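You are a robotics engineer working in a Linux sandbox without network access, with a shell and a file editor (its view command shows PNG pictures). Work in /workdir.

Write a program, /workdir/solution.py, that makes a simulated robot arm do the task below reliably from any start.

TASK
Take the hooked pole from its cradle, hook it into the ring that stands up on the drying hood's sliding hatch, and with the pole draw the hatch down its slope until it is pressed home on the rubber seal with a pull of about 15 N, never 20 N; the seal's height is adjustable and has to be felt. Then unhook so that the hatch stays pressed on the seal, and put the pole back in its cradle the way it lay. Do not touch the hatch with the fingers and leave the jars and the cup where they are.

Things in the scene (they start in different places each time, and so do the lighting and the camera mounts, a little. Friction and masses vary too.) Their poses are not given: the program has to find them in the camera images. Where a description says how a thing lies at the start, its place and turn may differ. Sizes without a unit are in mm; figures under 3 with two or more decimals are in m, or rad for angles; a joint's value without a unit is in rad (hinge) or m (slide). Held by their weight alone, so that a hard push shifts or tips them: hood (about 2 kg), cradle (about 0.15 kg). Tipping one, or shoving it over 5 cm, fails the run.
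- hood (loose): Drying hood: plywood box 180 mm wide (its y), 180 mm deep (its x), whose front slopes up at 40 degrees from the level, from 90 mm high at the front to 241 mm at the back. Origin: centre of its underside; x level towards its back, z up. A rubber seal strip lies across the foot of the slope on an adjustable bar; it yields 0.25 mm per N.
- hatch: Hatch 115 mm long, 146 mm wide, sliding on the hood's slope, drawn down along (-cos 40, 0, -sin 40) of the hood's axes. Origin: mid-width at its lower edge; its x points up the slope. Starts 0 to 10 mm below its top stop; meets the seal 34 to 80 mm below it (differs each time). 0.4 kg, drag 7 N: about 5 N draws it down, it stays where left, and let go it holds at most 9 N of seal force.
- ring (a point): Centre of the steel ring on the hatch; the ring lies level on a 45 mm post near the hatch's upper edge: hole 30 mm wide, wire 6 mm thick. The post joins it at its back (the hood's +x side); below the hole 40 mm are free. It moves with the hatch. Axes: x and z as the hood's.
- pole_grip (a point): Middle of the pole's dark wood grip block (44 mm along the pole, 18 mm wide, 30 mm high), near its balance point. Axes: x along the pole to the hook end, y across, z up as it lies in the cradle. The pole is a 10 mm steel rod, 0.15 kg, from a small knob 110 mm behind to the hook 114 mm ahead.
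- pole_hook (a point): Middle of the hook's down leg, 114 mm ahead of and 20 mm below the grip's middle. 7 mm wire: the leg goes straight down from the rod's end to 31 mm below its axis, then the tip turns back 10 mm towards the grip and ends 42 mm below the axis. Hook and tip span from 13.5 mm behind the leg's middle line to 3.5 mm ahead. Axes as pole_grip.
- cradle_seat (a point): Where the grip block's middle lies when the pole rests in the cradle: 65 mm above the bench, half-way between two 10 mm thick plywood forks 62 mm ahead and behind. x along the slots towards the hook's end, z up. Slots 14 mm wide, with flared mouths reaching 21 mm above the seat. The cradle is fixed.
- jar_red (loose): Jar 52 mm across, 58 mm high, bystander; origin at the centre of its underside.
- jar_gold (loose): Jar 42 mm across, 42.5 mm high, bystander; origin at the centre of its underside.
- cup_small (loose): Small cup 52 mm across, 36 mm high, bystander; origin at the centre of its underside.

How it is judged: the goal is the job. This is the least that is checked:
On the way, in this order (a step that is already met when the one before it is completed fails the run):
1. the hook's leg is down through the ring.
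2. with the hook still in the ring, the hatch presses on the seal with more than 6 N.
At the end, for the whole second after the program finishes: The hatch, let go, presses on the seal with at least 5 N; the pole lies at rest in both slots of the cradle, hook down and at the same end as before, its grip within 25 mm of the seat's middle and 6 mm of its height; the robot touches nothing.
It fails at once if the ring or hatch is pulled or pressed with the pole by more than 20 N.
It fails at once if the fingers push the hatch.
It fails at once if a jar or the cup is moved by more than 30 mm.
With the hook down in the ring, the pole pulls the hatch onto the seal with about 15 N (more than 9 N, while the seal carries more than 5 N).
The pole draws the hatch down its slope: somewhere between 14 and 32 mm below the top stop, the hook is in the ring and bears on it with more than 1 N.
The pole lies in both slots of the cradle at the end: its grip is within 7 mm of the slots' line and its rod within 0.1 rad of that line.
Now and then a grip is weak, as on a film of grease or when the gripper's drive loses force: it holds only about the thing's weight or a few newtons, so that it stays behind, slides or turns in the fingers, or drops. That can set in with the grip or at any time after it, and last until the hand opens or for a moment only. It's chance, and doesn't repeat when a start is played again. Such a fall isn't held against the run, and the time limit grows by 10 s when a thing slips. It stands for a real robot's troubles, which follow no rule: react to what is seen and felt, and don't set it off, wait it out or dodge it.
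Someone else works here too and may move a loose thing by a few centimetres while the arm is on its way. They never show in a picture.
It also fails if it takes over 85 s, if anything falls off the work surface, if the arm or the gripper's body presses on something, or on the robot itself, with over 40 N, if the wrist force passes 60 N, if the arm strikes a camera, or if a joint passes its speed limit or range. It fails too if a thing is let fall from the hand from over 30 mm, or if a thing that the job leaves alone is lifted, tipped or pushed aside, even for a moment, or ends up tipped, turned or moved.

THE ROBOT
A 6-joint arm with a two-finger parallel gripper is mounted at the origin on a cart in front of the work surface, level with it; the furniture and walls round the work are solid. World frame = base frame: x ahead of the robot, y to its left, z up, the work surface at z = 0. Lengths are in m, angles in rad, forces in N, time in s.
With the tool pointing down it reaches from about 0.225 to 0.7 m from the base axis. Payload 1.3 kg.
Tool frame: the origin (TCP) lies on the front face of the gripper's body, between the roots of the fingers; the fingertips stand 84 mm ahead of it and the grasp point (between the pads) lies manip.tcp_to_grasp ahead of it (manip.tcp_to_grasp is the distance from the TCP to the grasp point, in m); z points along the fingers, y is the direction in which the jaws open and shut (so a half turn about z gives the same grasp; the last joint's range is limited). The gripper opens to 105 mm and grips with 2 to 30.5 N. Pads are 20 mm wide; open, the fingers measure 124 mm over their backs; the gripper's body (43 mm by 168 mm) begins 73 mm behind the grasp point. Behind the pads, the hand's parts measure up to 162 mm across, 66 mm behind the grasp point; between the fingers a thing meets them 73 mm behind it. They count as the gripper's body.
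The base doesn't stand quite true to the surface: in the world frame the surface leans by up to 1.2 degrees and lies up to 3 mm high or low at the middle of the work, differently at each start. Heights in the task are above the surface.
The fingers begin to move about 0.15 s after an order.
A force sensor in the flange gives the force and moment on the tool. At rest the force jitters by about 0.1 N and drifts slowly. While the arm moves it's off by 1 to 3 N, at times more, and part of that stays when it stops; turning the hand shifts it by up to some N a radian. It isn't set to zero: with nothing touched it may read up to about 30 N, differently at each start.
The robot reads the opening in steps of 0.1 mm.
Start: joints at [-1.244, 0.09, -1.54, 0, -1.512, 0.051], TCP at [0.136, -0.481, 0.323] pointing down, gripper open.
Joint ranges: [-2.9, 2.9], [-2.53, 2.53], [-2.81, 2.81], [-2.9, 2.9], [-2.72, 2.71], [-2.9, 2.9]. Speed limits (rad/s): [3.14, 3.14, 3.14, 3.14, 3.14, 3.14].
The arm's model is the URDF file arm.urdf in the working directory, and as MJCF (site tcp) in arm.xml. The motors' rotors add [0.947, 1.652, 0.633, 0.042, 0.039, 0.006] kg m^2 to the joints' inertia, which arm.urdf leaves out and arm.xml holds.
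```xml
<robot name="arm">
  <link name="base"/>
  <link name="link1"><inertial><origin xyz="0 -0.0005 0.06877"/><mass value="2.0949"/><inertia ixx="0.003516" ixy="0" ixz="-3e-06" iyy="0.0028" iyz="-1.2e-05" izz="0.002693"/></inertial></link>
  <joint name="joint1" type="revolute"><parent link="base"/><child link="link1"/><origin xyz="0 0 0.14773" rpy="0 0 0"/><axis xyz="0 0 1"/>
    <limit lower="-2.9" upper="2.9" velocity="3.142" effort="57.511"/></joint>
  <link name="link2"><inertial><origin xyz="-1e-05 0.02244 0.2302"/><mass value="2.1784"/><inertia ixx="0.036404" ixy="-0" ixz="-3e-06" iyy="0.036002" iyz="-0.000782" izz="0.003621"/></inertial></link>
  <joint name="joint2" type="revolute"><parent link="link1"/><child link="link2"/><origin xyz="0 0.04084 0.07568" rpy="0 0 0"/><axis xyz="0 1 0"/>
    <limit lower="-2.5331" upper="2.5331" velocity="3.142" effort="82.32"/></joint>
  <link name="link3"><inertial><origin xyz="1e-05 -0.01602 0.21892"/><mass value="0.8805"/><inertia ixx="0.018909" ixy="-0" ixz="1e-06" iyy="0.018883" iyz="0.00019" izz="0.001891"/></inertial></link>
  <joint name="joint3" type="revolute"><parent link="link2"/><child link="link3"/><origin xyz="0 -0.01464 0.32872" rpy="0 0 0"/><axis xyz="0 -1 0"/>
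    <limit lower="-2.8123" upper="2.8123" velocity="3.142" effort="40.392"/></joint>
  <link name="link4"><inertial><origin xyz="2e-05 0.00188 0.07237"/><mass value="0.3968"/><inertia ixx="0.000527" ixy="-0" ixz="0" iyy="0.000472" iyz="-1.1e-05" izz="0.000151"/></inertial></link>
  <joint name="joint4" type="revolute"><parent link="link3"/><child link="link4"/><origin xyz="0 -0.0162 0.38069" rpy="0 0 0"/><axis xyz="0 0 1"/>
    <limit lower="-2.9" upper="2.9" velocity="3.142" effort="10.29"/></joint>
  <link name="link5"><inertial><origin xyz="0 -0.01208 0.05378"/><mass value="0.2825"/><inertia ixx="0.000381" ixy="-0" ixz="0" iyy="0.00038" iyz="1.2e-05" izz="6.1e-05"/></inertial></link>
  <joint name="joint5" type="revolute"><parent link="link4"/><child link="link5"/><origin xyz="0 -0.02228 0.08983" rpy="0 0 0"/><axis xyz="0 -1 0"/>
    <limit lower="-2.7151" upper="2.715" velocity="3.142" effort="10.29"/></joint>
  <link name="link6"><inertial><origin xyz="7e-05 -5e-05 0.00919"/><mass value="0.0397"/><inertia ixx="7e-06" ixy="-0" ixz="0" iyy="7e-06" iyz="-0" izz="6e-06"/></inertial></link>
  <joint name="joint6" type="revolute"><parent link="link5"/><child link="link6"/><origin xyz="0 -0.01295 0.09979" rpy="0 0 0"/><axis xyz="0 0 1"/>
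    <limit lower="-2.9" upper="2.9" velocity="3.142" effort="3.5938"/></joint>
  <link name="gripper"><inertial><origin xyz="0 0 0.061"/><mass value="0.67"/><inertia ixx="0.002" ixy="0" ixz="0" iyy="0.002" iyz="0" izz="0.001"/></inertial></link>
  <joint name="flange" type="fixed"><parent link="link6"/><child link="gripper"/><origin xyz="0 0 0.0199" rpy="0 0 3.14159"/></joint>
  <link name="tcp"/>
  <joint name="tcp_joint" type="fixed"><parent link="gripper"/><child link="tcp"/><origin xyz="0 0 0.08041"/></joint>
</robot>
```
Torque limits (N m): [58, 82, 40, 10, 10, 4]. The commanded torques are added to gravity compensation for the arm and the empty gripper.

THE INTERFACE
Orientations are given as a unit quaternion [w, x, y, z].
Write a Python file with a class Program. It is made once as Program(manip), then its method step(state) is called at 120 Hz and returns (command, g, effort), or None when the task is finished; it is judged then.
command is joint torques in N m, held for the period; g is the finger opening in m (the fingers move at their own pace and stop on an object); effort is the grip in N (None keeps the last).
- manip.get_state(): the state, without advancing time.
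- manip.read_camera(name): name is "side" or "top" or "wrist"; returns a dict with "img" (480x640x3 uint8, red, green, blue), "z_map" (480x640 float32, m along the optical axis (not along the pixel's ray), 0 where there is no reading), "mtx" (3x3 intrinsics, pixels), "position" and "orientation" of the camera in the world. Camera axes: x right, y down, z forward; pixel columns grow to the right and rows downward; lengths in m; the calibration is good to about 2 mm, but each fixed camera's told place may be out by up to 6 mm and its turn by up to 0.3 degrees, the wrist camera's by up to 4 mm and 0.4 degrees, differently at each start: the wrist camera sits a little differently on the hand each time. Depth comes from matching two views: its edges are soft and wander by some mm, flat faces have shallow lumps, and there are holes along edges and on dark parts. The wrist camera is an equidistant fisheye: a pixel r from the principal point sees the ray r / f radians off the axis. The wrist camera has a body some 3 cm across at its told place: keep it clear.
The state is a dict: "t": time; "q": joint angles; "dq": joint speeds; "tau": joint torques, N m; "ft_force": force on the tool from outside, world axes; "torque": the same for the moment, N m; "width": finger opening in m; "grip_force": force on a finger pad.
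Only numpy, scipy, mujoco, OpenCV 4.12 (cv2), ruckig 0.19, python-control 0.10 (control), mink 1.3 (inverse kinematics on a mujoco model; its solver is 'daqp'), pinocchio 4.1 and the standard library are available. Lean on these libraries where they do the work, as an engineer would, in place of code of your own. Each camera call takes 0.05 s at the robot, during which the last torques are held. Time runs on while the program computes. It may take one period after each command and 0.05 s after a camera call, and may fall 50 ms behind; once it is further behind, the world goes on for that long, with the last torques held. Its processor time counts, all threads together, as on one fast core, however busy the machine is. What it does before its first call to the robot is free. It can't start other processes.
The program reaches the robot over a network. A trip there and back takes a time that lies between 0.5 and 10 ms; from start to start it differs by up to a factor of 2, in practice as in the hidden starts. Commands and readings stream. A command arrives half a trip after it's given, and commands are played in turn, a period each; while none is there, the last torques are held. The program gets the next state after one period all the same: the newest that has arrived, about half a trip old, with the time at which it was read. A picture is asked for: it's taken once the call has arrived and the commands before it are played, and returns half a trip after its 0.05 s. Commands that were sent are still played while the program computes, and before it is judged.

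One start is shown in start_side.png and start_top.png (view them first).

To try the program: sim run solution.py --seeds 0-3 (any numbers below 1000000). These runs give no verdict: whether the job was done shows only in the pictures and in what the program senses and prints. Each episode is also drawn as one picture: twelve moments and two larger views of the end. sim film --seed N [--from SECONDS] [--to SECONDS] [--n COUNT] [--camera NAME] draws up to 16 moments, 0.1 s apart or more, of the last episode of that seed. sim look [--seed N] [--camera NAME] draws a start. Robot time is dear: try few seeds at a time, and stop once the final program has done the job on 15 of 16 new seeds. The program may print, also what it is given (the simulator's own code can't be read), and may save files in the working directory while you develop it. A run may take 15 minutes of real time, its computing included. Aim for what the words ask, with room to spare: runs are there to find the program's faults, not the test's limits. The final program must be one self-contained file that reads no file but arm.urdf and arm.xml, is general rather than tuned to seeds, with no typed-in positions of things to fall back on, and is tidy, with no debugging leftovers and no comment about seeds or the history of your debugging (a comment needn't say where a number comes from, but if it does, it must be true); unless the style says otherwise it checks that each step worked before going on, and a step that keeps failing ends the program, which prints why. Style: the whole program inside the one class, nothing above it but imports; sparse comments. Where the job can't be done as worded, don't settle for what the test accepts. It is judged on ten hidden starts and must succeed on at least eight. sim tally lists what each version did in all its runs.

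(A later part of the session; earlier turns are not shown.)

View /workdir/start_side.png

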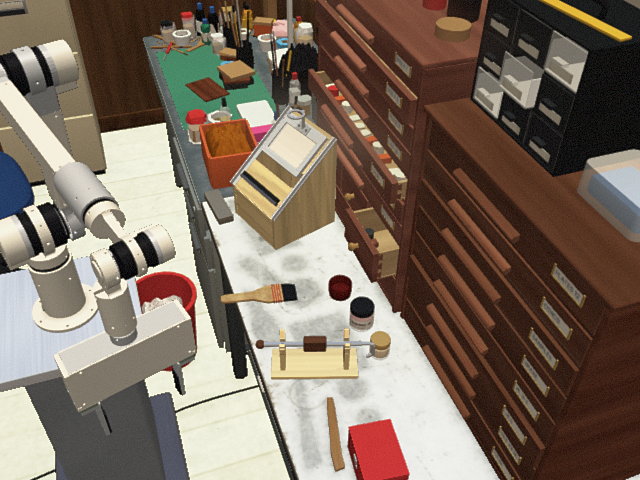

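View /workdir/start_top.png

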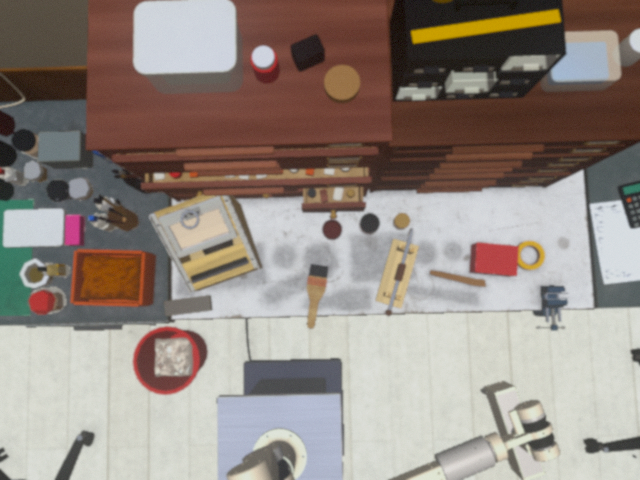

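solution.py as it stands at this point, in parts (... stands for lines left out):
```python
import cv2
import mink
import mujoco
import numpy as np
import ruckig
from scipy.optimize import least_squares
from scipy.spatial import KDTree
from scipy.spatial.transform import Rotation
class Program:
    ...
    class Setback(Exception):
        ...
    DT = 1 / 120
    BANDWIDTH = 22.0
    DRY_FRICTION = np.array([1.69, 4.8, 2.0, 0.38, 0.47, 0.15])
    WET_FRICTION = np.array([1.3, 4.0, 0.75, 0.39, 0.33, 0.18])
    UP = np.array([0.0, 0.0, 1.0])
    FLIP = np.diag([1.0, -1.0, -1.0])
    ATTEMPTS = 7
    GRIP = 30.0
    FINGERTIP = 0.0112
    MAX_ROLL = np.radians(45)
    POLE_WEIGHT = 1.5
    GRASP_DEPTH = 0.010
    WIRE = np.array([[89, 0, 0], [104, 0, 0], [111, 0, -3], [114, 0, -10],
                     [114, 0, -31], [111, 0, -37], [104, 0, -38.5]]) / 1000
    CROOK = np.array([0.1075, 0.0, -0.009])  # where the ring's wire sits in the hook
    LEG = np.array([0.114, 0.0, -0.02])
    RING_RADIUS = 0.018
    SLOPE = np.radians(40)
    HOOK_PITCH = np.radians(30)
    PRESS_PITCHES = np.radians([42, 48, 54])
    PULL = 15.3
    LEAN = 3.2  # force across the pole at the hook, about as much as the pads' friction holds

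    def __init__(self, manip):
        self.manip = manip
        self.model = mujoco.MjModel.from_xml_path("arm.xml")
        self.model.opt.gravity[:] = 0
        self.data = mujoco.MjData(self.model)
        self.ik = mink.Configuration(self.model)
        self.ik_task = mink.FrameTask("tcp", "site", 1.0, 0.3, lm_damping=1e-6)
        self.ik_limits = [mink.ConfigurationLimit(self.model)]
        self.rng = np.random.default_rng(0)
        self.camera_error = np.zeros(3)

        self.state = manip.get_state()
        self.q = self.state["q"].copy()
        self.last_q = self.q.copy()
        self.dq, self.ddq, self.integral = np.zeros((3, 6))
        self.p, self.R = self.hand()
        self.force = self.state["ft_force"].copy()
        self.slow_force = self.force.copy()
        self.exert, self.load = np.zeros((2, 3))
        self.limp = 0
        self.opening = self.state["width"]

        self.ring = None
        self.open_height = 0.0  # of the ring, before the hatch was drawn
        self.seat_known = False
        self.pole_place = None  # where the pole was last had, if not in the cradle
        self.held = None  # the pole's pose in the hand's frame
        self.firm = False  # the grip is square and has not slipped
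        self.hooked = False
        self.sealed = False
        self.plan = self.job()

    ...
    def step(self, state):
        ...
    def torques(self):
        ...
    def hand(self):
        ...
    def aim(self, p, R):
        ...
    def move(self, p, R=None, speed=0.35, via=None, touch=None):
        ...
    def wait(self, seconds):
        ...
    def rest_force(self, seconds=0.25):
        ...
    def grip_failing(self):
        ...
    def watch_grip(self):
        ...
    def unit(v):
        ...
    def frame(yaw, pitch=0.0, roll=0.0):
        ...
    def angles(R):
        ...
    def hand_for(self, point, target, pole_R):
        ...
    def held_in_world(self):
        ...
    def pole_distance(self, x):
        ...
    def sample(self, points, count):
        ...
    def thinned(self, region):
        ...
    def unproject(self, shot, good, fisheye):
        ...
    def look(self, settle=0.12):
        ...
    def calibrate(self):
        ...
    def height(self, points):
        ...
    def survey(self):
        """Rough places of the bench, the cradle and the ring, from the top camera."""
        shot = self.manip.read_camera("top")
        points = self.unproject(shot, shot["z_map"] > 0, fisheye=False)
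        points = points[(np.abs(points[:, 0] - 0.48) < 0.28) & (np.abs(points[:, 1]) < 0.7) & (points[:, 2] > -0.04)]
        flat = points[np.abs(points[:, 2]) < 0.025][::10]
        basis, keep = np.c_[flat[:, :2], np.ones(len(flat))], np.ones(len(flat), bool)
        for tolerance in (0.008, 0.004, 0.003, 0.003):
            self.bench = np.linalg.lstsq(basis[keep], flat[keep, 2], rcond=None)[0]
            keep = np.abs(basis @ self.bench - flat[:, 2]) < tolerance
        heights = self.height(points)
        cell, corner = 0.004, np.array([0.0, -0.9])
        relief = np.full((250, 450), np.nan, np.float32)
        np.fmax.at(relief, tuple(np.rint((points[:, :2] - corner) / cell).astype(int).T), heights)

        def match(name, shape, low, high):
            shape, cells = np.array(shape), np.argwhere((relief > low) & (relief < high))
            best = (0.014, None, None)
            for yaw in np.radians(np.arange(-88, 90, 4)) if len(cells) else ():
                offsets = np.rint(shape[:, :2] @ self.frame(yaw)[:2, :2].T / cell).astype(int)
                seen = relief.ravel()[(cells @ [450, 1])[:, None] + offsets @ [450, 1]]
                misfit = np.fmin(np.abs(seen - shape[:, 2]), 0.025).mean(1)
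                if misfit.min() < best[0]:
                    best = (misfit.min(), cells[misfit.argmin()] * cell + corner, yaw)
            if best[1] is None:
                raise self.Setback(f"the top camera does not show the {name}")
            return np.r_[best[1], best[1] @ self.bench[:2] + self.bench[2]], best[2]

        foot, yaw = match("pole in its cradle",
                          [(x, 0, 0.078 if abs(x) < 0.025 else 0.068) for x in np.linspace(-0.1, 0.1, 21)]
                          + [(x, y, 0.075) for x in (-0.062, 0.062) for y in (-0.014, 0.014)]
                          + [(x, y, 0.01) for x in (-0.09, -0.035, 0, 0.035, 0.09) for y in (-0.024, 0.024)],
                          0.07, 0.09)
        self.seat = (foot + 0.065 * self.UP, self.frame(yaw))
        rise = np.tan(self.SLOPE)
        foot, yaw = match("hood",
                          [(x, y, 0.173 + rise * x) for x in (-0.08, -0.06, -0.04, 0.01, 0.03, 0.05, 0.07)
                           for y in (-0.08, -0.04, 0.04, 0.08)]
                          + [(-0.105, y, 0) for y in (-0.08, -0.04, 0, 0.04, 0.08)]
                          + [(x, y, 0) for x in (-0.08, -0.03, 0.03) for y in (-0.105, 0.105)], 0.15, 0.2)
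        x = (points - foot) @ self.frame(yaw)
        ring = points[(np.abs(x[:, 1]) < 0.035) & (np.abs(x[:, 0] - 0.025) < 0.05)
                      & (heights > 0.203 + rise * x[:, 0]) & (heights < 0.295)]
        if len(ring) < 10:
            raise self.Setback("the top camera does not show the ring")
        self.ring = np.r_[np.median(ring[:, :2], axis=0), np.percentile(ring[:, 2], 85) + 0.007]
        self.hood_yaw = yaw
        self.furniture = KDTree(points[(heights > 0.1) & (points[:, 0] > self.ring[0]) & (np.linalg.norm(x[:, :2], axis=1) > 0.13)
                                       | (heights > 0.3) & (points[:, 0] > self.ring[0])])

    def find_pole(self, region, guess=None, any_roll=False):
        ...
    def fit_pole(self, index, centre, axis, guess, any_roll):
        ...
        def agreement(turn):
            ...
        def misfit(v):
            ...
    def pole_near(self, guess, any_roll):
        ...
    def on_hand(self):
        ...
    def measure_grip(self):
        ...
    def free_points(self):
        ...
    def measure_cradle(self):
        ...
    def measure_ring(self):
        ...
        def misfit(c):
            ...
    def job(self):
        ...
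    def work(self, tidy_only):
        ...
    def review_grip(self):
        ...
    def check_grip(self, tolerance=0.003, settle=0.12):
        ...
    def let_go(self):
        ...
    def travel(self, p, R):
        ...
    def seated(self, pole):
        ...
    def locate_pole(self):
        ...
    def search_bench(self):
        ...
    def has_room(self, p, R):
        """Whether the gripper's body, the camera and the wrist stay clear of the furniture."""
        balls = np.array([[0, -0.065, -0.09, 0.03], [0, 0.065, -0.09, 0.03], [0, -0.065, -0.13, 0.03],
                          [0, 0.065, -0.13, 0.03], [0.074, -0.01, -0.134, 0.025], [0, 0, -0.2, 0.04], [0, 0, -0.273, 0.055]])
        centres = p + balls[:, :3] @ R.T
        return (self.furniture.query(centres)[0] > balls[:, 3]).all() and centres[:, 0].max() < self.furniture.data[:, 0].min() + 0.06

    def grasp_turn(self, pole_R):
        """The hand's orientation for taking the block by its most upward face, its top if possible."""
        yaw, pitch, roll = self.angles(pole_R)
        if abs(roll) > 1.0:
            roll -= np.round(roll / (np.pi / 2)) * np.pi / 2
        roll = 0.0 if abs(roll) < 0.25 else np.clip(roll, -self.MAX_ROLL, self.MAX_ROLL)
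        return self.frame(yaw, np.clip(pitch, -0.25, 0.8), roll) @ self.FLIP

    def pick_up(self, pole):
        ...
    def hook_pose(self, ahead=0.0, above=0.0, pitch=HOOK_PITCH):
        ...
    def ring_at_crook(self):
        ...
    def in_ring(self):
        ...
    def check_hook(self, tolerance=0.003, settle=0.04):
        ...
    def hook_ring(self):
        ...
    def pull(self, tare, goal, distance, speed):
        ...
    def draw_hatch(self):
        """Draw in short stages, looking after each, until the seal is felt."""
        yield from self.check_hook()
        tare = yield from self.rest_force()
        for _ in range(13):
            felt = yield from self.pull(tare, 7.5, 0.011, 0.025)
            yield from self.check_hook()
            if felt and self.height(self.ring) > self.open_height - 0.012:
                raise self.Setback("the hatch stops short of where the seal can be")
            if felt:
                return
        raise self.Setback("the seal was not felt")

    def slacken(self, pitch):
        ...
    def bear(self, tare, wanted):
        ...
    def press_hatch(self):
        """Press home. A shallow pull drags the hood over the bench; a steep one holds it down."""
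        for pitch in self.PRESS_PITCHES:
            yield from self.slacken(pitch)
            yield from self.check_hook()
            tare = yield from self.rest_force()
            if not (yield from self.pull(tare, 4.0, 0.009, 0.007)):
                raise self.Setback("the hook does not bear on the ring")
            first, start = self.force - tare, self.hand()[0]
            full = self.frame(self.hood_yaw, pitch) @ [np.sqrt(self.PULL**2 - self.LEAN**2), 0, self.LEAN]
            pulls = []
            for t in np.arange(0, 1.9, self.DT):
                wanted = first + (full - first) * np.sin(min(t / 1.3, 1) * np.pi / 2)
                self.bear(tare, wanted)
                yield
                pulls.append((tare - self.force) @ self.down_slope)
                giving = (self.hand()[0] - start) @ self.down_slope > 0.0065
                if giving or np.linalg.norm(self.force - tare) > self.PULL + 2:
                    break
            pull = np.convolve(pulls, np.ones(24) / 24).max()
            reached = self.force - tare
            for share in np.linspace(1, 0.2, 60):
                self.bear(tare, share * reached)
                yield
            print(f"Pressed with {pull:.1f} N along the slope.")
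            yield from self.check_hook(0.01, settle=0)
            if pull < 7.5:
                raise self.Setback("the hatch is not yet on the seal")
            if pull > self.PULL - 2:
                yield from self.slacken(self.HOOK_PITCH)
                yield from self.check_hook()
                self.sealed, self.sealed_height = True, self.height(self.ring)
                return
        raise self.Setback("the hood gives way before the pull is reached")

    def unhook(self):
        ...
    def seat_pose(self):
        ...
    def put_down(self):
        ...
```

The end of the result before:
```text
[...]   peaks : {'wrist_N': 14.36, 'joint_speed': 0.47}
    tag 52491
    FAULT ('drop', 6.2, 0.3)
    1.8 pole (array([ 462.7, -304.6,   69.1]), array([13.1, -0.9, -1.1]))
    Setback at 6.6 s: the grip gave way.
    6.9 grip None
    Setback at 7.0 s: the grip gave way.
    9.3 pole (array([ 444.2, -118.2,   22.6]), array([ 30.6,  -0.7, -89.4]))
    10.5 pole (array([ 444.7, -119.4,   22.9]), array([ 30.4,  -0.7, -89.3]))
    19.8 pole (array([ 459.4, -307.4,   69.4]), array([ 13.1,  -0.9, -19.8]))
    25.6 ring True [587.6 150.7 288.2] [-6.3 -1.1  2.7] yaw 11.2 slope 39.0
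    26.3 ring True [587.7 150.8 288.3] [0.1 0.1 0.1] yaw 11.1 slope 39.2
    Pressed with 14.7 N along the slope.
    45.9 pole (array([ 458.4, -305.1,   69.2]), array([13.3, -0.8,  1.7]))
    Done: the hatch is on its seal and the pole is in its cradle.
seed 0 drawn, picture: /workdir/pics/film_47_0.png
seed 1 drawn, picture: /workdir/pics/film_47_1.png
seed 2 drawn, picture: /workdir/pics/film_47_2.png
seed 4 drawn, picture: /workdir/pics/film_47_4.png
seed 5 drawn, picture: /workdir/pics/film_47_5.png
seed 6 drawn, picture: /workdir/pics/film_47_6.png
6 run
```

```bash
cd /workdir; python3 - <<'E'
s=open('solution.py').read()
def rep(a,b,n=1):
    global s
    assert s.count(a)==n,(a,s.count(a))
    s=s.replace(a,b)
rep('''        return self.frame(yaw, np.clip(pitch, -0.25, 0.8), roll) @ self.FLIP
''','''        return self.frame(yaw, pitch, roll) @ self.frame(0, np.clip(pitch, -0.25, 0.8) - pitch) @ self.FLIP
''')
rep('''            yield from self.check_hook(0.01, settle=0)
            if pull < 7.5:
                raise self.Setback("the hatch is not yet on the seal")
            if pull > self.PULL - 2:
''','''            home = pull > self.PULL - 2
            yield from self.check_hook(0.01 if home else 0.005, settle=0)
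            if pull < self.SEAL_FELT:
                raise self.Setback("the hatch is not yet on the seal")
            if home:
''')
rep("self.pull(tare, 7.5,","self.pull(tare, self.SEAL_FELT,")
rep("    PULL = 15.3\n","    SEAL_FELT = 7.5\n    PULL = 15.3\n")
rep('''        self.firm = False  # the grip''','''        self.grip_width = None
        self.firm = False  # the grip''')
rep('''        self.limp = 0
''','''        self.limp = 0  # periods for which the pads' force has been low
''')
rep('''        self.exert, self.load = np.zeros((2, 3))
''','''        self.exert = np.zeros(3)  # force fed forward at the grasp point
        self.load = np.zeros(3)
''')
rep('''        self.furniture = KDTree(points[(heights > 0.1) & (points[:, 0] > self.ring[0]) & (np.linalg.norm(x[:, :2], axis=1) > 0.13)
                                       | (heights > 0.3) & (points[:, 0] > self.ring[0])])
''','''        tall = heights > np.where(np.linalg.norm(x[:, :2], axis=1) < 0.13, 0.3, 0.1)
        self.furniture = KDTree(points[tall & (points[:, 0] > self.ring[0])])
''')
rep('''        return (self.furniture.query(centres)[0] > balls[:, 3]).all() and centres[:, 0].max() < self.furniture.data[:, 0].min() + 0.06
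''','''        in_front = centres[:, 0].max() < self.furniture.mins[0] + 0.06
        return in_front and (self.furniture.query(centres)[0] > balls[:, 3]).all()
''')
open('solution.py','w').write(s)
E
cat solution.py; awk 'length>120' solution.py | wc -l
```

```text
import cv2
import mink
import mujoco
import numpy as np
import ruckig
from scipy.optimize import least_squares
from scipy.spatial import KDTree
from scipy.spatial.transform import Rotation


class Program:
    """Draws the hood's hatch onto its seal with the hooked pole and puts the pole back.

    The job is a generator that advances a pose reference once per control period.
    A pose is a pair (position, rotation matrix); the hand's position is the grasp point.
    """

    class Setback(Exception):
        """A step did not work; the job tidies up and tries again."""

    DT = 1 / 120
    BANDWIDTH = 22.0
    DRY_FRICTION = np.array([1.69, 4.8, 2.0, 0.38, 0.47, 0.15])
    WET_FRICTION = np.array([1.3, 4.0, 0.75, 0.39, 0.33, 0.18])
    UP = np.array([0.0, 0.0, 1.0])
    FLIP = np.diag([1.0, -1.0, -1.0])

    ATTEMPTS = 7
    GRIP = 30.0
    FINGERTIP = 0.0112
    MAX_ROLL = np.radians(45)
    POLE_WEIGHT = 1.5
    GRASP_DEPTH = 0.010
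    WIRE = np.array([[89, 0, 0], [104, 0, 0], [111, 0, -3], [114, 0, -10],
                     [114, 0, -31], [111, 0, -37], [104, 0, -38.5]]) / 1000
    CROOK = np.array([0.1075, 0.0, -0.009])  # where the ring's wire sits in the hook
    LEG = np.array([0.114, 0.0, -0.02])
    RING_RADIUS = 0.018
    SLOPE = np.radians(40)
    HOOK_PITCH = np.radians(30)
    PRESS_PITCHES = np.radians([42, 48, 54])
    SEAL_FELT = 7.5
    PULL = 15.3
    LEAN = 3.2  # force across the pole at the hook, about as much as the pads' friction holds

    def __init__(self, manip):
        self.manip = manip
        self.model = mujoco.MjModel.from_xml_path("arm.xml")
        self.model.opt.gravity[:] = 0
        self.data = mujoco.MjData(self.model)
        self.ik = mink.Configuration(self.model)
        self.ik_task = mink.FrameTask("tcp", "site", 1.0, 0.3, lm_damping=1e-6)
        self.ik_limits = [mink.ConfigurationLimit(self.model)]
        self.rng = np.random.default_rng(0)
        self.camera_error = np.zeros(3)

        self.state = manip.get_state()
        self.q = self.state["q"].copy()
        self.last_q = self.q.copy()
        self.dq, self.ddq, self.integral = np.zeros((3, 6))
        self.p, self.R = self.hand()
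        self.force = self.state["ft_force"].copy()
        self.slow_force = self.force.copy()
        self.exert = np.zeros(3)  # force fed forward at the grasp point
        self.load = np.zeros(3)
        self.limp = 0  # periods for which the pads' force has been low
        self.opening = self.state["width"]

        self.ring = None
        self.open_height = 0.0  # of the ring, before the hatch was drawn
        self.seat_known = False
        self.pole_place = None  # where the pole was last had, if not in the cradle
        self.held = None  # the pole's pose in the hand's frame
        self.grip_width = None
        self.firm = False  # the grip is square and has not slipped
        self.hooked = False
        self.sealed = False
        self.plan = self.job()

    # ---------------------------------------------------------------- control

    def step(self, state):
        self.state = state
        self.force = self.force + 0.25 * (state["ft_force"] - self.force)
        self.slow_force = self.slow_force + 0.03 * (self.force - self.slow_force)
        self.limp = self.limp + 1 if state["grip_force"] < 0.85 * self.GRIP else 0
        try:
            next(self.plan)
        except StopIteration:
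            return None
        return self.torques(), self.opening, self.GRIP

    def torques(self):
        model, data, w = self.model, self.data, self.BANDWIDTH
        dq = (self.q - self.last_q) / self.DT
        self.ddq = self.ddq + 0.5 * ((dq - self.dq) / self.DT - self.ddq)
        self.dq, self.last_q = dq, self.q.copy()
        data.qpos[:], data.qvel[:] = self.q, dq
        mujoco.mj_forward(model, data)
        inertia, jac = np.zeros((6, 6)), np.zeros((3, 6))
        mujoco.mj_fullM(model, data, inertia)
        mujoco.mj_jac(model, data, jac, None, self.p, model.body("gripper").id)

        load = self.exert + self.UP * (self.POLE_WEIGHT if self.held else 0.0)
        self.load = self.load + 0.12 * (load - self.load)

        # The reading is compared with the reference of two periods ago.
        error = self.q - 2 * self.DT * dq - self.state["q"]
        rate = dq - 1.5 * self.DT * self.ddq - self.state["dq"]
        beyond = error - np.clip(error, -1.5e-4, 1.5e-4)
        self.integral = self.integral + 0.2 * w**3 * self.DT * inertia @ beyond
        friction = 0.92 * self.DRY_FRICTION * np.tanh((dq + 8 * error) / 0.005) + self.WET_FRICTION * dq
        return (inertia @ (self.ddq + w * w * error + 1.6 * w * rate)
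                + data.qfrc_bias + self.integral + friction + jac.T @ self.load)

    def hand(self):
        self.data.qpos[:] = self.state["q"]
        mujoco.mj_kinematics(self.model, self.data)
        R = self.data.site_xmat[0].reshape(3, 3).copy()
        return self.data.site_xpos[0] + self.manip.tcp_to_grasp * R[:, 2], R

    def aim(self, p, R):
        self.p, self.R = p, R
        tcp = p - self.manip.tcp_to_grasp * R[:, 2]
        self.ik_task.set_target(mink.SE3.from_rotation_and_translation(mink.SO3.from_matrix(R), tcp))
        self.ik.update(self.q)
        for _ in range(2):
            dq = mink.solve_ik(self.ik, [self.ik_task], 1.0, "daqp", damping=1e-9, limits=self.ik_limits)
            self.ik.integrate_inplace(dq, 1.0)
        change = self.ik.q - self.q
        self.q = self.q + change / max(1.0, np.abs(change).max() / (2.4 * self.DT))

    def move(self, p, R=None, speed=0.35, via=None, touch=None):
        """Move straight, or bent towards via. Brakes on a touch and then returns False."""
        p0, R0, force0 = self.p, self.R, self.force
        via = (p0 + p) / 2 if via is None else via
        turn = Rotation.from_matrix((R0 if R is None else R) @ R0.T).as_rotvec()
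        length = max(np.linalg.norm(via - p0) + np.linalg.norm(p - via), 0.25 * np.linalg.norm(turn), 1e-4)
        otg, order, out = ruckig.Ruckig(1, self.DT), ruckig.InputParameter(1), ruckig.OutputParameter(1)
        order.target_position = [length]
        order.max_velocity, order.max_acceleration, order.max_jerk = [speed], [0.9], [7.0]
        stopped, working = False, True
        while working:
            working = otg.update(order, out) == ruckig.Result.Working
            out.pass_to_input(order)
            s = out.new_position[0] / length
            self.aim((1 - s)**2 * p0 + 2 * s * (1 - s) * via + s * s * p,
                     Rotation.from_rotvec(s * turn).as_matrix() @ R0)
            yield
            felt = (np.linalg.norm(self.force - force0) > touch if touch
                    else np.linalg.norm(self.force - self.slow_force) > 7.0)
            if not stopped and (felt or self.grip_failing()):
                stopped = True
                order.control_interface = ruckig.ControlInterface.Velocity
                order.max_acceleration, order.max_jerk = [2.5], [60.0]
        self.watch_grip()
        if stopped and not touch:
            yield from self.move(self.p + 0.01 * self.unit(p0 - self.p), touch=25.0)
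            raise self.Setback("ran into something")
        return not stopped

    def wait(self, seconds):
        for _ in range(round(seconds / self.DT)):
            yield

    def rest_force(self, seconds=0.25):
        yield from self.wait(0.1)
        readings = []
        for _ in self.wait(seconds):
            readings.append(self.state["ft_force"])
            yield
        return np.mean(readings, axis=0)

    def grip_failing(self):
        return bool(self.held) and (abs(self.state["width"] - self.grip_width) > 0.004 or (self.firm and self.limp > 20))

    def watch_grip(self):
        if self.grip_failing():
            self.firm = False
            raise self.Setback("the grip gave way")

    # --------------------------------------------------------------- geometry

    @staticmethod
    def unit(v):
        return v / max(np.linalg.norm(v), 1e-9)

    @staticmethod
    def frame(yaw, pitch=0.0, roll=0.0):
        return Rotation.from_euler("ZYX", [yaw, -pitch, roll]).as_matrix()

    @staticmethod
    def angles(R):
        yaw, dip, roll = Rotation.from_matrix(R).as_euler("ZYX")
        return yaw, -dip, roll

    def hand_for(self, point, target, pole_R):
        """The hand pose that brings a point of the held pole to target, the pole turned as pole_R."""
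        R = pole_R @ self.held[1].T
        return target - pole_R @ point - R @ self.held[0], R

    def held_in_world(self):
        p, R = self.hand()
        return p + R @ self.held[0], R @ self.held[1]

    def pole_distance(self, x):
        """Signed distance of points, given in the pole's frame, from its surface."""
        box = np.abs(x) - [0.020, 0.007, 0.013]
        block = np.linalg.norm(np.maximum(box, 0), axis=1) + np.minimum(box.max(1), 0) - 0.002
        rod = np.maximum(np.hypot(x[:, 1], x[:, 2]) - 0.005, np.abs(x[:, 0] + 0.0055) - 0.0945)
        knob = np.linalg.norm(x - [-0.104, 0, 0], axis=1) - 0.008
        span = np.diff(self.WIRE, axis=0)
        rel = x[:, None] - self.WIRE[:-1]
        along = np.clip((rel * span).sum(2) / (span * span).sum(1), 0, 1)
        wire = np.linalg.norm(rel - along[..., None] * span, axis=2).min(1) - 0.0035
        return np.minimum.reduce([block, rod, knob, wire])

    def sample(self, points, count):
        return points if len(points) <= count else points[self.rng.choice(len(points), count, replace=False)]

    def thinned(self, region):
        """Indices of the last picture's points in region, one for each 2 mm cell."""
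        index = np.flatnonzero(region)
        cells = np.floor(self.points[index] / 0.002).astype(np.int64) @ [1 << 24, 1 << 12, 1]
        return index[np.unique(cells, return_index=True)[1]]

    # ------------------------------------------------------------- perception

    def unproject(self, shot, good, fisheye):
        K = shot["mtx"]
        v, u = np.nonzero(good)
        xy = np.column_stack([(u - K[0, 2]) / K[0, 0], (v - K[1, 2]) / K[1, 1]])
        if fisheye:
            angle = np.hypot(*xy.T)[:, None] + 1e-9
            xy = xy * np.tan(angle) / angle
        R = Rotation.from_quat(shot["orientation"], scalar_first=True).as_matrix()
        return (np.c_[xy, np.ones(len(xy))] * shot["z_map"][good, None]) @ R.T + shot["position"]

    def look(self, settle=0.12):
        """Take a wrist picture and keep its points, less the soft edges."""
        yield from self.wait(settle)
        shot = self.manip.read_camera("wrist")
        z, box = shot["z_map"], np.ones((3, 3), np.uint8)
        spread = cv2.dilate(z, box) - cv2.erode(np.where(z > 0, z, np.float32(9)), box)
        good = (z > 0) & (z < 0.5) & (spread < 0.002 + 0.02 * z)
        error = self.hand()[1] @ self.camera_error
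        self.eye = shot["position"] - error
        self.points = self.unproject(shot, good, fisheye=True) - error
        thin = cv2.morphologyEx(z, cv2.MORPH_CLOSE, np.ones((45, 45), np.uint8)) - z > 0.005
        grey = cv2.cvtColor(shot["img"], cv2.COLOR_RGB2HSV)[..., 1] < 85
        self.rodlike = (thin & grey)[good]
        self.redness = (shot["img"][..., 0][good] + 1.0) / (shot["img"][..., 2][good] + 1.0)

    def calibrate(self):
        """Find the wrist camera's mounting error from where it sees the open fingers."""
        p, R = self.hand()
        x = (self.points - p) @ R
        x = x[(np.abs(x[:, 0]) < 0.03) & (np.abs(x[:, 1]) < 0.075) & (x[:, 2] > -0.046) & (x[:, 2] < 0)]
        front = np.percentile(x[x[:, 2] > -0.03, 0], 85)
        inner = x[np.abs(x[:, 0] - front + 0.009) < 0.005]
        pads = inner[inner[:, 2] > -0.03, 1]
        left, right = np.median(pads[pads < 0]), np.median(pads[pads > 0])
        behind = np.abs(inner[:, 1] - (left + right) / 2) - (right - left) / 2
        ledge = np.median(inner[(np.abs(behind - 0.0014) < 0.0005) & (inner[:, 2] < -0.028), 2])
        error = np.array([front - 0.00875, (left + right) / 2, ledge + 0.0363])
        self.camera_error = np.clip(np.nan_to_num(error), -0.005, 0.005)

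    def height(self, points):
        return points[..., 2] - points[..., :2] @ self.bench[:2] - self.bench[2]

    def survey(self):
        """Rough places of the bench, the cradle and the ring, from the top camera."""
        shot = self.manip.read_camera("top")
        points = self.unproject(shot, shot["z_map"] > 0, fisheye=False)
        points = points[(np.abs(points[:, 0] - 0.48) < 0.28) & (np.abs(points[:, 1]) < 0.7) & (points[:, 2] > -0.04)]
        flat = points[np.abs(points[:, 2]) < 0.025][::10]
        basis, keep = np.c_[flat[:, :2], np.ones(len(flat))], np.ones(len(flat), bool)
        for tolerance in (0.008, 0.004, 0.003, 0.003):
            self.bench = np.linalg.lstsq(basis[keep], flat[keep, 2], rcond=None)[0]
            keep = np.abs(basis @ self.bench - flat[:, 2]) < tolerance
        heights = self.height(points)
        cell, corner = 0.004, np.array([0.0, -0.9])
        relief = np.full((250, 450), np.nan, np.float32)
        np.fmax.at(relief, tuple(np.rint((points[:, :2] - corner) / cell).astype(int).T), heights)

        def match(name, shape, low, high):
            shape, cells = np.array(shape), np.argwhere((relief > low) & (relief < high))
            best = (0.014, None, None)
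            for yaw in np.radians(np.arange(-88, 90, 4)) if len(cells) else ():
                offsets = np.rint(shape[:, :2] @ self.frame(yaw)[:2, :2].T / cell).astype(int)
                seen = relief.ravel()[(cells @ [450, 1])[:, None] + offsets @ [450, 1]]
                misfit = np.fmin(np.abs(seen - shape[:, 2]), 0.025).mean(1)
                if misfit.min() < best[0]:
                    best = (misfit.min(), cells[misfit.argmin()] * cell + corner, yaw)
            if best[1] is None:
                raise self.Setback(f"the top camera does not show the {name}")
            return np.r_[best[1], best[1] @ self.bench[:2] + self.bench[2]], best[2]

        foot, yaw = match("pole in its cradle",
                          [(x, 0, 0.078 if abs(x) < 0.025 else 0.068) for x in np.linspace(-0.1, 0.1, 21)]
                          + [(x, y, 0.075) for x in (-0.062, 0.062) for y in (-0.014, 0.014)]
                          + [(x, y, 0.01) for x in (-0.09, -0.035, 0, 0.035, 0.09) for y in (-0.024, 0.024)],
                          0.07, 0.09)
        self.seat = (foot + 0.065 * self.UP, self.frame(yaw))
        rise = np.tan(self.SLOPE)
        foot, yaw = match("hood",
                          [(x, y, 0.173 + rise * x) for x in (-0.08, -0.06, -0.04, 0.01, 0.03, 0.05, 0.07)
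                           for y in (-0.08, -0.04, 0.04, 0.08)]
                          + [(-0.105, y, 0) for y in (-0.08, -0.04, 0, 0.04, 0.08)]
                          + [(x, y, 0) for x in (-0.08, -0.03, 0.03) for y in (-0.105, 0.105)], 0.15, 0.2)
        x = (points - foot) @ self.frame(yaw)
        ring = points[(np.abs(x[:, 1]) < 0.035) & (np.abs(x[:, 0] - 0.025) < 0.05)
< truncated lines 313-590 >
... from self.move(p + R @ [-0.03, 0, 0.11], R @ self.FLIP)
            yield from self.look()
            pole = self.pole_near(self.seat, any_roll=self.seat_known)
        pole = pole or (yield from self.search_bench())
        if not self.seat_known:
            self.seat, self.seat_known = (pole[0], self.frame(*self.angles(pole[1])[:2])), True
        if np.linalg.norm(pole[0] - self.seat[0]) < 0.05:
            self.measure_cradle()
        return pole

    def search_bench(self):
        """Look for a dropped pole, first where it was lost, and confirm it from close by."""
        if self.pole_place is None:
            self.pole_place = self.seat[0]
        self.opening = 0.1
        lost = self.pole_place[1]
        ends = sorted([self.seat[0][1], self.ring[1]])
        stops = [y for y in np.arange(ends[0] - 0.1, ends[1] + 0.15, 0.12) if abs(y - lost) > 0.04]
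        for y in [lost] + sorted(stops, key=lambda y: abs(y - lost)):
            if abs(y - self.ring[1]) < 0.12:
                yield from self.travel(np.array([self.ring[0] - 0.15, y, 0.25]), self.frame(0, 0.5) @ self.FLIP)
            else:
                yield from self.travel(np.array([self.seat[0][0] - 0.02, y, 0.17]), self.frame(0, 0.25) @ self.FLIP)
            yield from self.look()
            heights = self.height(self.points)
            pole = self.find_pole((heights > 0.005) & (heights < 0.32) & ~self.on_hand())
            if not pole:
                continue
            R = self.grasp_turn(pole[1])
            view = pole[0] + R @ [-0.02, 0, -0.09]
            if not (self.has_room(view, R) and self.has_room(pole[0], R)):
                raise self.Setback("the pole lies too near the furniture to be taken")
            yield from self.travel(view, R)
            yield from self.look()
            pole = self.pole_near(pole, any_roll=True)
            if pole:
                return pole
        raise self.Setback("the pole is nowhere to be seen")

    def has_room(self, p, R):
        """Whether the gripper's body, the camera and the wrist stay clear of the furniture."""
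        balls = np.array([[0, -0.065, -0.09, 0.03], [0, 0.065, -0.09, 0.03], [0, -0.065, -0.13, 0.03],
                          [0, 0.065, -0.13, 0.03], [0.074, -0.01, -0.134, 0.025], [0, 0, -0.2, 0.04], [0, 0, -0.273, 0.055]])
        centres = p + balls[:, :3] @ R.T
        in_front = centres[:, 0].max() < self.furniture.mins[0] + 0.06
        return in_front and (self.furniture.query(centres)[0] > balls[:, 3]).all()

    def grasp_turn(self, pole_R):
        """The hand's orientation for taking the block by its most upward face, its top if possible."""
        yaw, pitch, roll = self.angles(pole_R)
        if abs(roll) > 1.0:
            roll -= np.round(roll / (np.pi / 2)) * np.pi / 2
        roll = 0.0 if abs(roll) < 0.25 else np.clip(roll, -self.MAX_ROLL, self.MAX_ROLL)
        return self.frame(yaw, pitch, roll) @ self.frame(0, np.clip(pitch, -0.25, 0.8) - pitch) @ self.FLIP

    def pick_up(self, pole):
        R = self.grasp_turn(pole[1])
        opening = np.abs(R[:, 1] @ pole[1])[1:] @ [0.018, 0.030] + 0.02
        # Reach as deep as the things under the fingertips allow.
        x = (self.points - pole[0]) @ R
        under = (np.abs(x[:, 0]) < 0.012) & (np.abs(x[:, 1]) < opening / 2 + 0.011) & ~self.on_hand()
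        under[under] = self.pole_distance((self.points[under] - pole[0]) @ pole[1]) > 0.004
        floor = np.sort(np.r_[x[under, 2], np.ones(11)])[10]
        depth = min(self.GRASP_DEPTH, floor - self.FINGERTIP - 0.002)
        if depth < -0.012:
            raise self.Setback("there is no room for the fingers round the grip block")
        self.hooked = np.linalg.norm(pole[0] + pole[1] @ self.LEG - self.ring) < 0.03
        if self.hooked:
            self.measure_ring()

        grasp = pole[0] + depth * R[:, 2]
        self.pole_place = None if np.linalg.norm(pole[0] - self.seat[0]) < 0.02 else grasp
        self.opening = opening
        yield from self.move(grasp - 0.045 * R[:, 2], R)
        if not (yield from self.move(grasp, speed=0.08, touch=4.0)):
            yield from self.move(self.p - 0.05 * R[:, 2], speed=0.1)
            raise self.Setback("the fingers met something on the way to the grip block")
        self.opening = opening - 0.016
        yield from self.wait(0.2)
        self.opening = 0.0
        yield from self.wait(0.35)
        self.grip_width = self.state["width"]
        if self.grip_width < 0.014 or self.state["grip_force"] < self.GRIP / 2:
            yield from self.let_go()
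            raise self.Setback("the fingers have no firm hold of the grip block")
        p, R = self.hand()
        self.held = (R.T @ (pole[0] - p), R.T @ pole[1])
        if self.hooked:
            yield from self.review_grip()
            return
        yield from self.move(grasp + 0.015 * self.UP, speed=0.08)
        yield from self.look(0.2)
        shift = self.measure_grip()
        if shift is None or shift > 0.006:
            yield from self.move(grasp, speed=0.05, touch=4.0)
            yield from self.let_go()
            raise self.Setback("the pole did not come up with the hand")
        self.firm = depth > 0.005 and (np.abs(self.angles(self.FLIP @ self.held[1])) < 0.12).all()
        yield from self.move(grasp + 0.06 * self.UP, speed=0.2)

    def hook_pose(self, ahead=0.0, above=0.0, pitch=HOOK_PITCH):
        """The hand pose that puts the crook on the ring's near side, or ahead of and above it."""
        pole_R = self.frame(self.hood_yaw, pitch)
        wire = self.ring - self.RING_RADIUS * self.frame(self.hood_yaw)[:, 0]
        return self.hand_for(self.CROOK, wire + ahead * pole_R[:, 0] + above * self.UP, pole_R)

    def ring_at_crook(self):
        p, R = self.held_in_world()
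        return p + R @ self.CROOK + self.RING_RADIUS * self.frame(self.hood_yaw)[:, 0]

    def in_ring(self):
        p, R = self.held_in_world()
        offset = p + R @ self.LEG - self.ring
        return np.linalg.norm(offset[:2]) < 0.015 and abs(offset[2]) < 0.014

    def check_hook(self, tolerance=0.003, settle=0.04):
        yield from self.check_grip(tolerance, settle)
        self.ring = self.ring_at_crook()
        if not (self.measure_ring() and self.in_ring()):
            raise self.Setback("the hook is not in the ring")

    def hook_ring(self):
        p, R = self.hook_pose(-0.01, 0.07)
        yield from self.move(p, R, via=np.array([min(p[0], self.p[0]) - 0.02, self.p[1], p[2] - 0.02]))
        yield from self.check_grip(0.005)
        if not self.measure_ring():
            yield from self.move(*self.hook_pose(-0.01, 0.11))
            yield from self.look()
            if not self.measure_ring():
                raise self.Setback("the ring is not seen")
        for _ in range(3):
            before = self.ring
            yield from self.move(*self.hook_pose(0.006, 0.038), speed=0.15)
            yield from self.check_grip()
            if self.measure_ring() and np.linalg.norm(self.ring - before) < 0.0015:
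                break
        else:
            raise self.Setback("the ring's place is not certain")
        self.open_height = max(self.open_height, self.height(self.ring))
        self.hooked = True
        if not (yield from self.move(*self.hook_pose(0.006, 0.001), speed=0.045, touch=2.5)):
            yield from self.move(self.p + 0.004 * self.UP, speed=0.05)
            raise self.Setback("the hook met the ring's wire")

    def pull(self, tare, goal, distance, speed):
        """Draw down the slope, leaning lightly on the ring. True if the force reaches goal."""
        pole_up = (self.R @ self.held[1])[:, 2]
        start, covered, sink, v = self.p, 0.0, 0.0, 0.0
        while covered < distance and sink < 0.004:
            self.watch_grip()
            force = self.force - tare
            gap = goal - np.linalg.norm(force)
            if gap < 0:
                return True
            v = min(v + 0.2 * self.DT, speed, 0.003 + 0.002 * gap**2, 0.003 + np.sqrt(0.3 * (distance - covered)))
            covered += v * self.DT
            sink = max(sink + 0.002 * (self.LEAN / 2 - force @ pole_up) * self.DT, -0.003)
            self.exert = -0.7 * force
            self.aim(start + covered * self.down_slope - sink * pole_up, self.R)
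            yield
        return False

    def draw_hatch(self):
        """Draw in short stages, looking after each, until the seal is felt."""
        yield from self.check_hook()
        tare = yield from self.rest_force()
        for _ in range(13):
            felt = yield from self.pull(tare, self.SEAL_FELT, 0.011, 0.025)
            yield from self.check_hook()
            if felt and self.height(self.ring) > self.open_height - 0.012:
                raise self.Setback("the hatch stops short of where the seal can be")
            if felt:
                return
        raise self.Setback("the seal was not felt")

    def slacken(self, pitch):
        """Ease the hook off the ring's wire, then swing the pole about it to the given pitch."""
        now = self.angles(self.R @ self.held[1])[1]
        self.exert = np.zeros(3)
        yield from self.move(*self.hook_pose(0.003, 0.001, now), speed=0.04, touch=12.0)
        if abs(pitch - now) > 0.01:
            p, R = self.hook_pose(0.003, 0.001, pitch)
            via = 2 * self.hook_pose(0.003, 0.001, (now + pitch) / 2)[0] - (self.p + p) / 2
            if not (yield from self.move(p, R, speed=0.12, via=via, touch=8.0)):
                raise self.Setback("the hook binds in the ring")

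    def bear(self, tare, wanted):
        """One period of force control: the ring is to act on the pole with the wanted force."""
        self.watch_grip()
        self.exert = -wanted
        velocity = np.clip(0.0018 * (self.force - tare - wanted), -0.008, 0.008)
        self.aim(self.p + velocity * self.DT, self.R)

    def press_hatch(self):
        """Press home. A shallow pull drags the hood over the bench; a steep one holds it down."""
        for pitch in self.PRESS_PITCHES:
            yield from self.slacken(pitch)
            yield from self.check_hook()
            tare = yield from self.rest_force()
            if not (yield from self.pull(tare, 4.0, 0.009, 0.007)):
                raise self.Setback("the hook does not bear on the ring")
            first, start = self.force - tare, self.hand()[0]
            full = self.frame(self.hood_yaw, pitch) @ [np.sqrt(self.PULL**2 - self.LEAN**2), 0, self.LEAN]
            pulls = []
            for t in np.arange(0, 1.9, self.DT):
                wanted = first + (full - first) * np.sin(min(t / 1.3, 1) * np.pi / 2)
                self.bear(tare, wanted)
                yield
                pulls.append((tare - self.force) @ self.down_slope)
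                giving = (self.hand()[0] - start) @ self.down_slope > 0.0065
                if giving or np.linalg.norm(self.force - tare) > self.PULL + 2:
                    break
            pull = np.convolve(pulls, np.ones(24) / 24).max()
            reached = self.force - tare
            for share in np.linspace(1, 0.2, 60):
                self.bear(tare, share * reached)
                yield
            print(f"Pressed with {pull:.1f} N along the slope.")
            home = pull > self.PULL - 2
            yield from self.check_hook(0.01 if home else 0.005, settle=0)
            if pull < self.SEAL_FELT:
                raise self.Setback("the hatch is not yet on the seal")
            if home:
                yield from self.slacken(self.HOOK_PITCH)
                yield from self.check_hook()
                self.sealed, self.sealed_height = True, self.height(self.ring)
                return
        raise self.Setback("the hood gives way before the pull is reached")

    def unhook(self):
        for _ in range(4):
            above = (self.ring_at_crook() - self.ring)[2]
            if above > 0.036:
                break
            if self.in_ring():
                yield from self.slacken(self.HOOK_PITCH)
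                yield from self.move(*self.hook_pose(0.006, 0.001), speed=0.04, touch=5.0)
            if not (yield from self.move(self.p + (0.05 - above) * self.UP, speed=0.08, touch=3.0)):
                # Caught under the wire: drop back and shift towards the hole's middle.
                p, R = self.held_in_world()
                inward = (self.ring - p - R @ self.LEG) * [1, 1, 0]
                inward *= 1 if np.linalg.norm(inward) < self.RING_RADIUS else -1
                yield from self.move(self.p - 0.004 * self.UP + 0.005 * self.unit(inward), speed=0.04, touch=6.0)
            yield from self.look(0.05)
            self.measure_grip()
            self.measure_ring()
        else:
            raise self.Setback("the hook does not come out of the ring")
        self.hooked = False
        if self.sealed and self.height(self.ring) > self.sealed_height + 0.0008:
            self.sealed = False
            raise self.Setback("the hatch has come off the seal")

    def seat_pose(self):
        """The hand pose that lays the pole in the slots, as nearly as the hand may lean, and the pitch left over."""
        seat, seat_R = self.seat
        yaw, pitch, roll = self.angles(seat_R @ self.held[1].T @ self.FLIP)
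        lean = np.clip(pitch, -0.17, 0.7)
        R = self.frame(yaw, lean, np.clip(roll, -self.MAX_ROLL, self.MAX_ROLL)) @ self.FLIP
        if abs(roll) > 1.0:
            R = seat_R @ self.frame(0, 0, np.sign(roll) * self.MAX_ROLL) @ self.FLIP
            R = Rotation.from_rotvec(np.cross(R @ self.held[1][:, 0], seat_R[:, 0])).as_matrix() @ R
        return seat - R @ self.held[0], R, abs(pitch - lean)

    def put_down(self):
        self.firm = False
        p, R, askew = self.seat_pose()
        seat_R = self.seat[1]
        offset = (self.p - p) @ seat_R
        if np.linalg.norm(offset[:2]) > 0.02:
            yield from self.travel(p + seat_R @ [-0.04, 0.06 * np.sign(offset[1]), 0.12 + 0.11 * askew], R)
            yield from self.look()
            self.measure_grip()
            self.measure_cradle()
            p, R, askew = self.seat_pose()
            yield from self.move(p + (0.035 + 0.11 * askew) * self.UP, R, via=p + (0.1 + 0.11 * askew) * self.UP)
        yield from self.look()
        self.measure_grip()
        p, R, askew = self.seat_pose()
        yield from self.move(np.r_[p[:2], self.p[2]], R, speed=0.1, touch=4.0)
        # A pole that hangs askew is levelled by the forks.
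        touch = 2.0 if askew < 0.1 else 10.0
        if (yield from self.move(p + 0.006 * self.UP, speed=0.06, touch=touch + 1)):
            yield from self.move(p - 0.002 * self.UP, speed=0.015, touch=touch)
        elif self.p[2] > p[2] + 0.022:
            yield from self.move(p + seat_R @ [0, 0, 0.1], speed=0.1)
            yield from self.move(self.p + 0.04 * seat_R[:, 1])
            raise self.Setback("the pole met something above the slots")
        self.pole_place = None
        yield from self.let_go()
5
```

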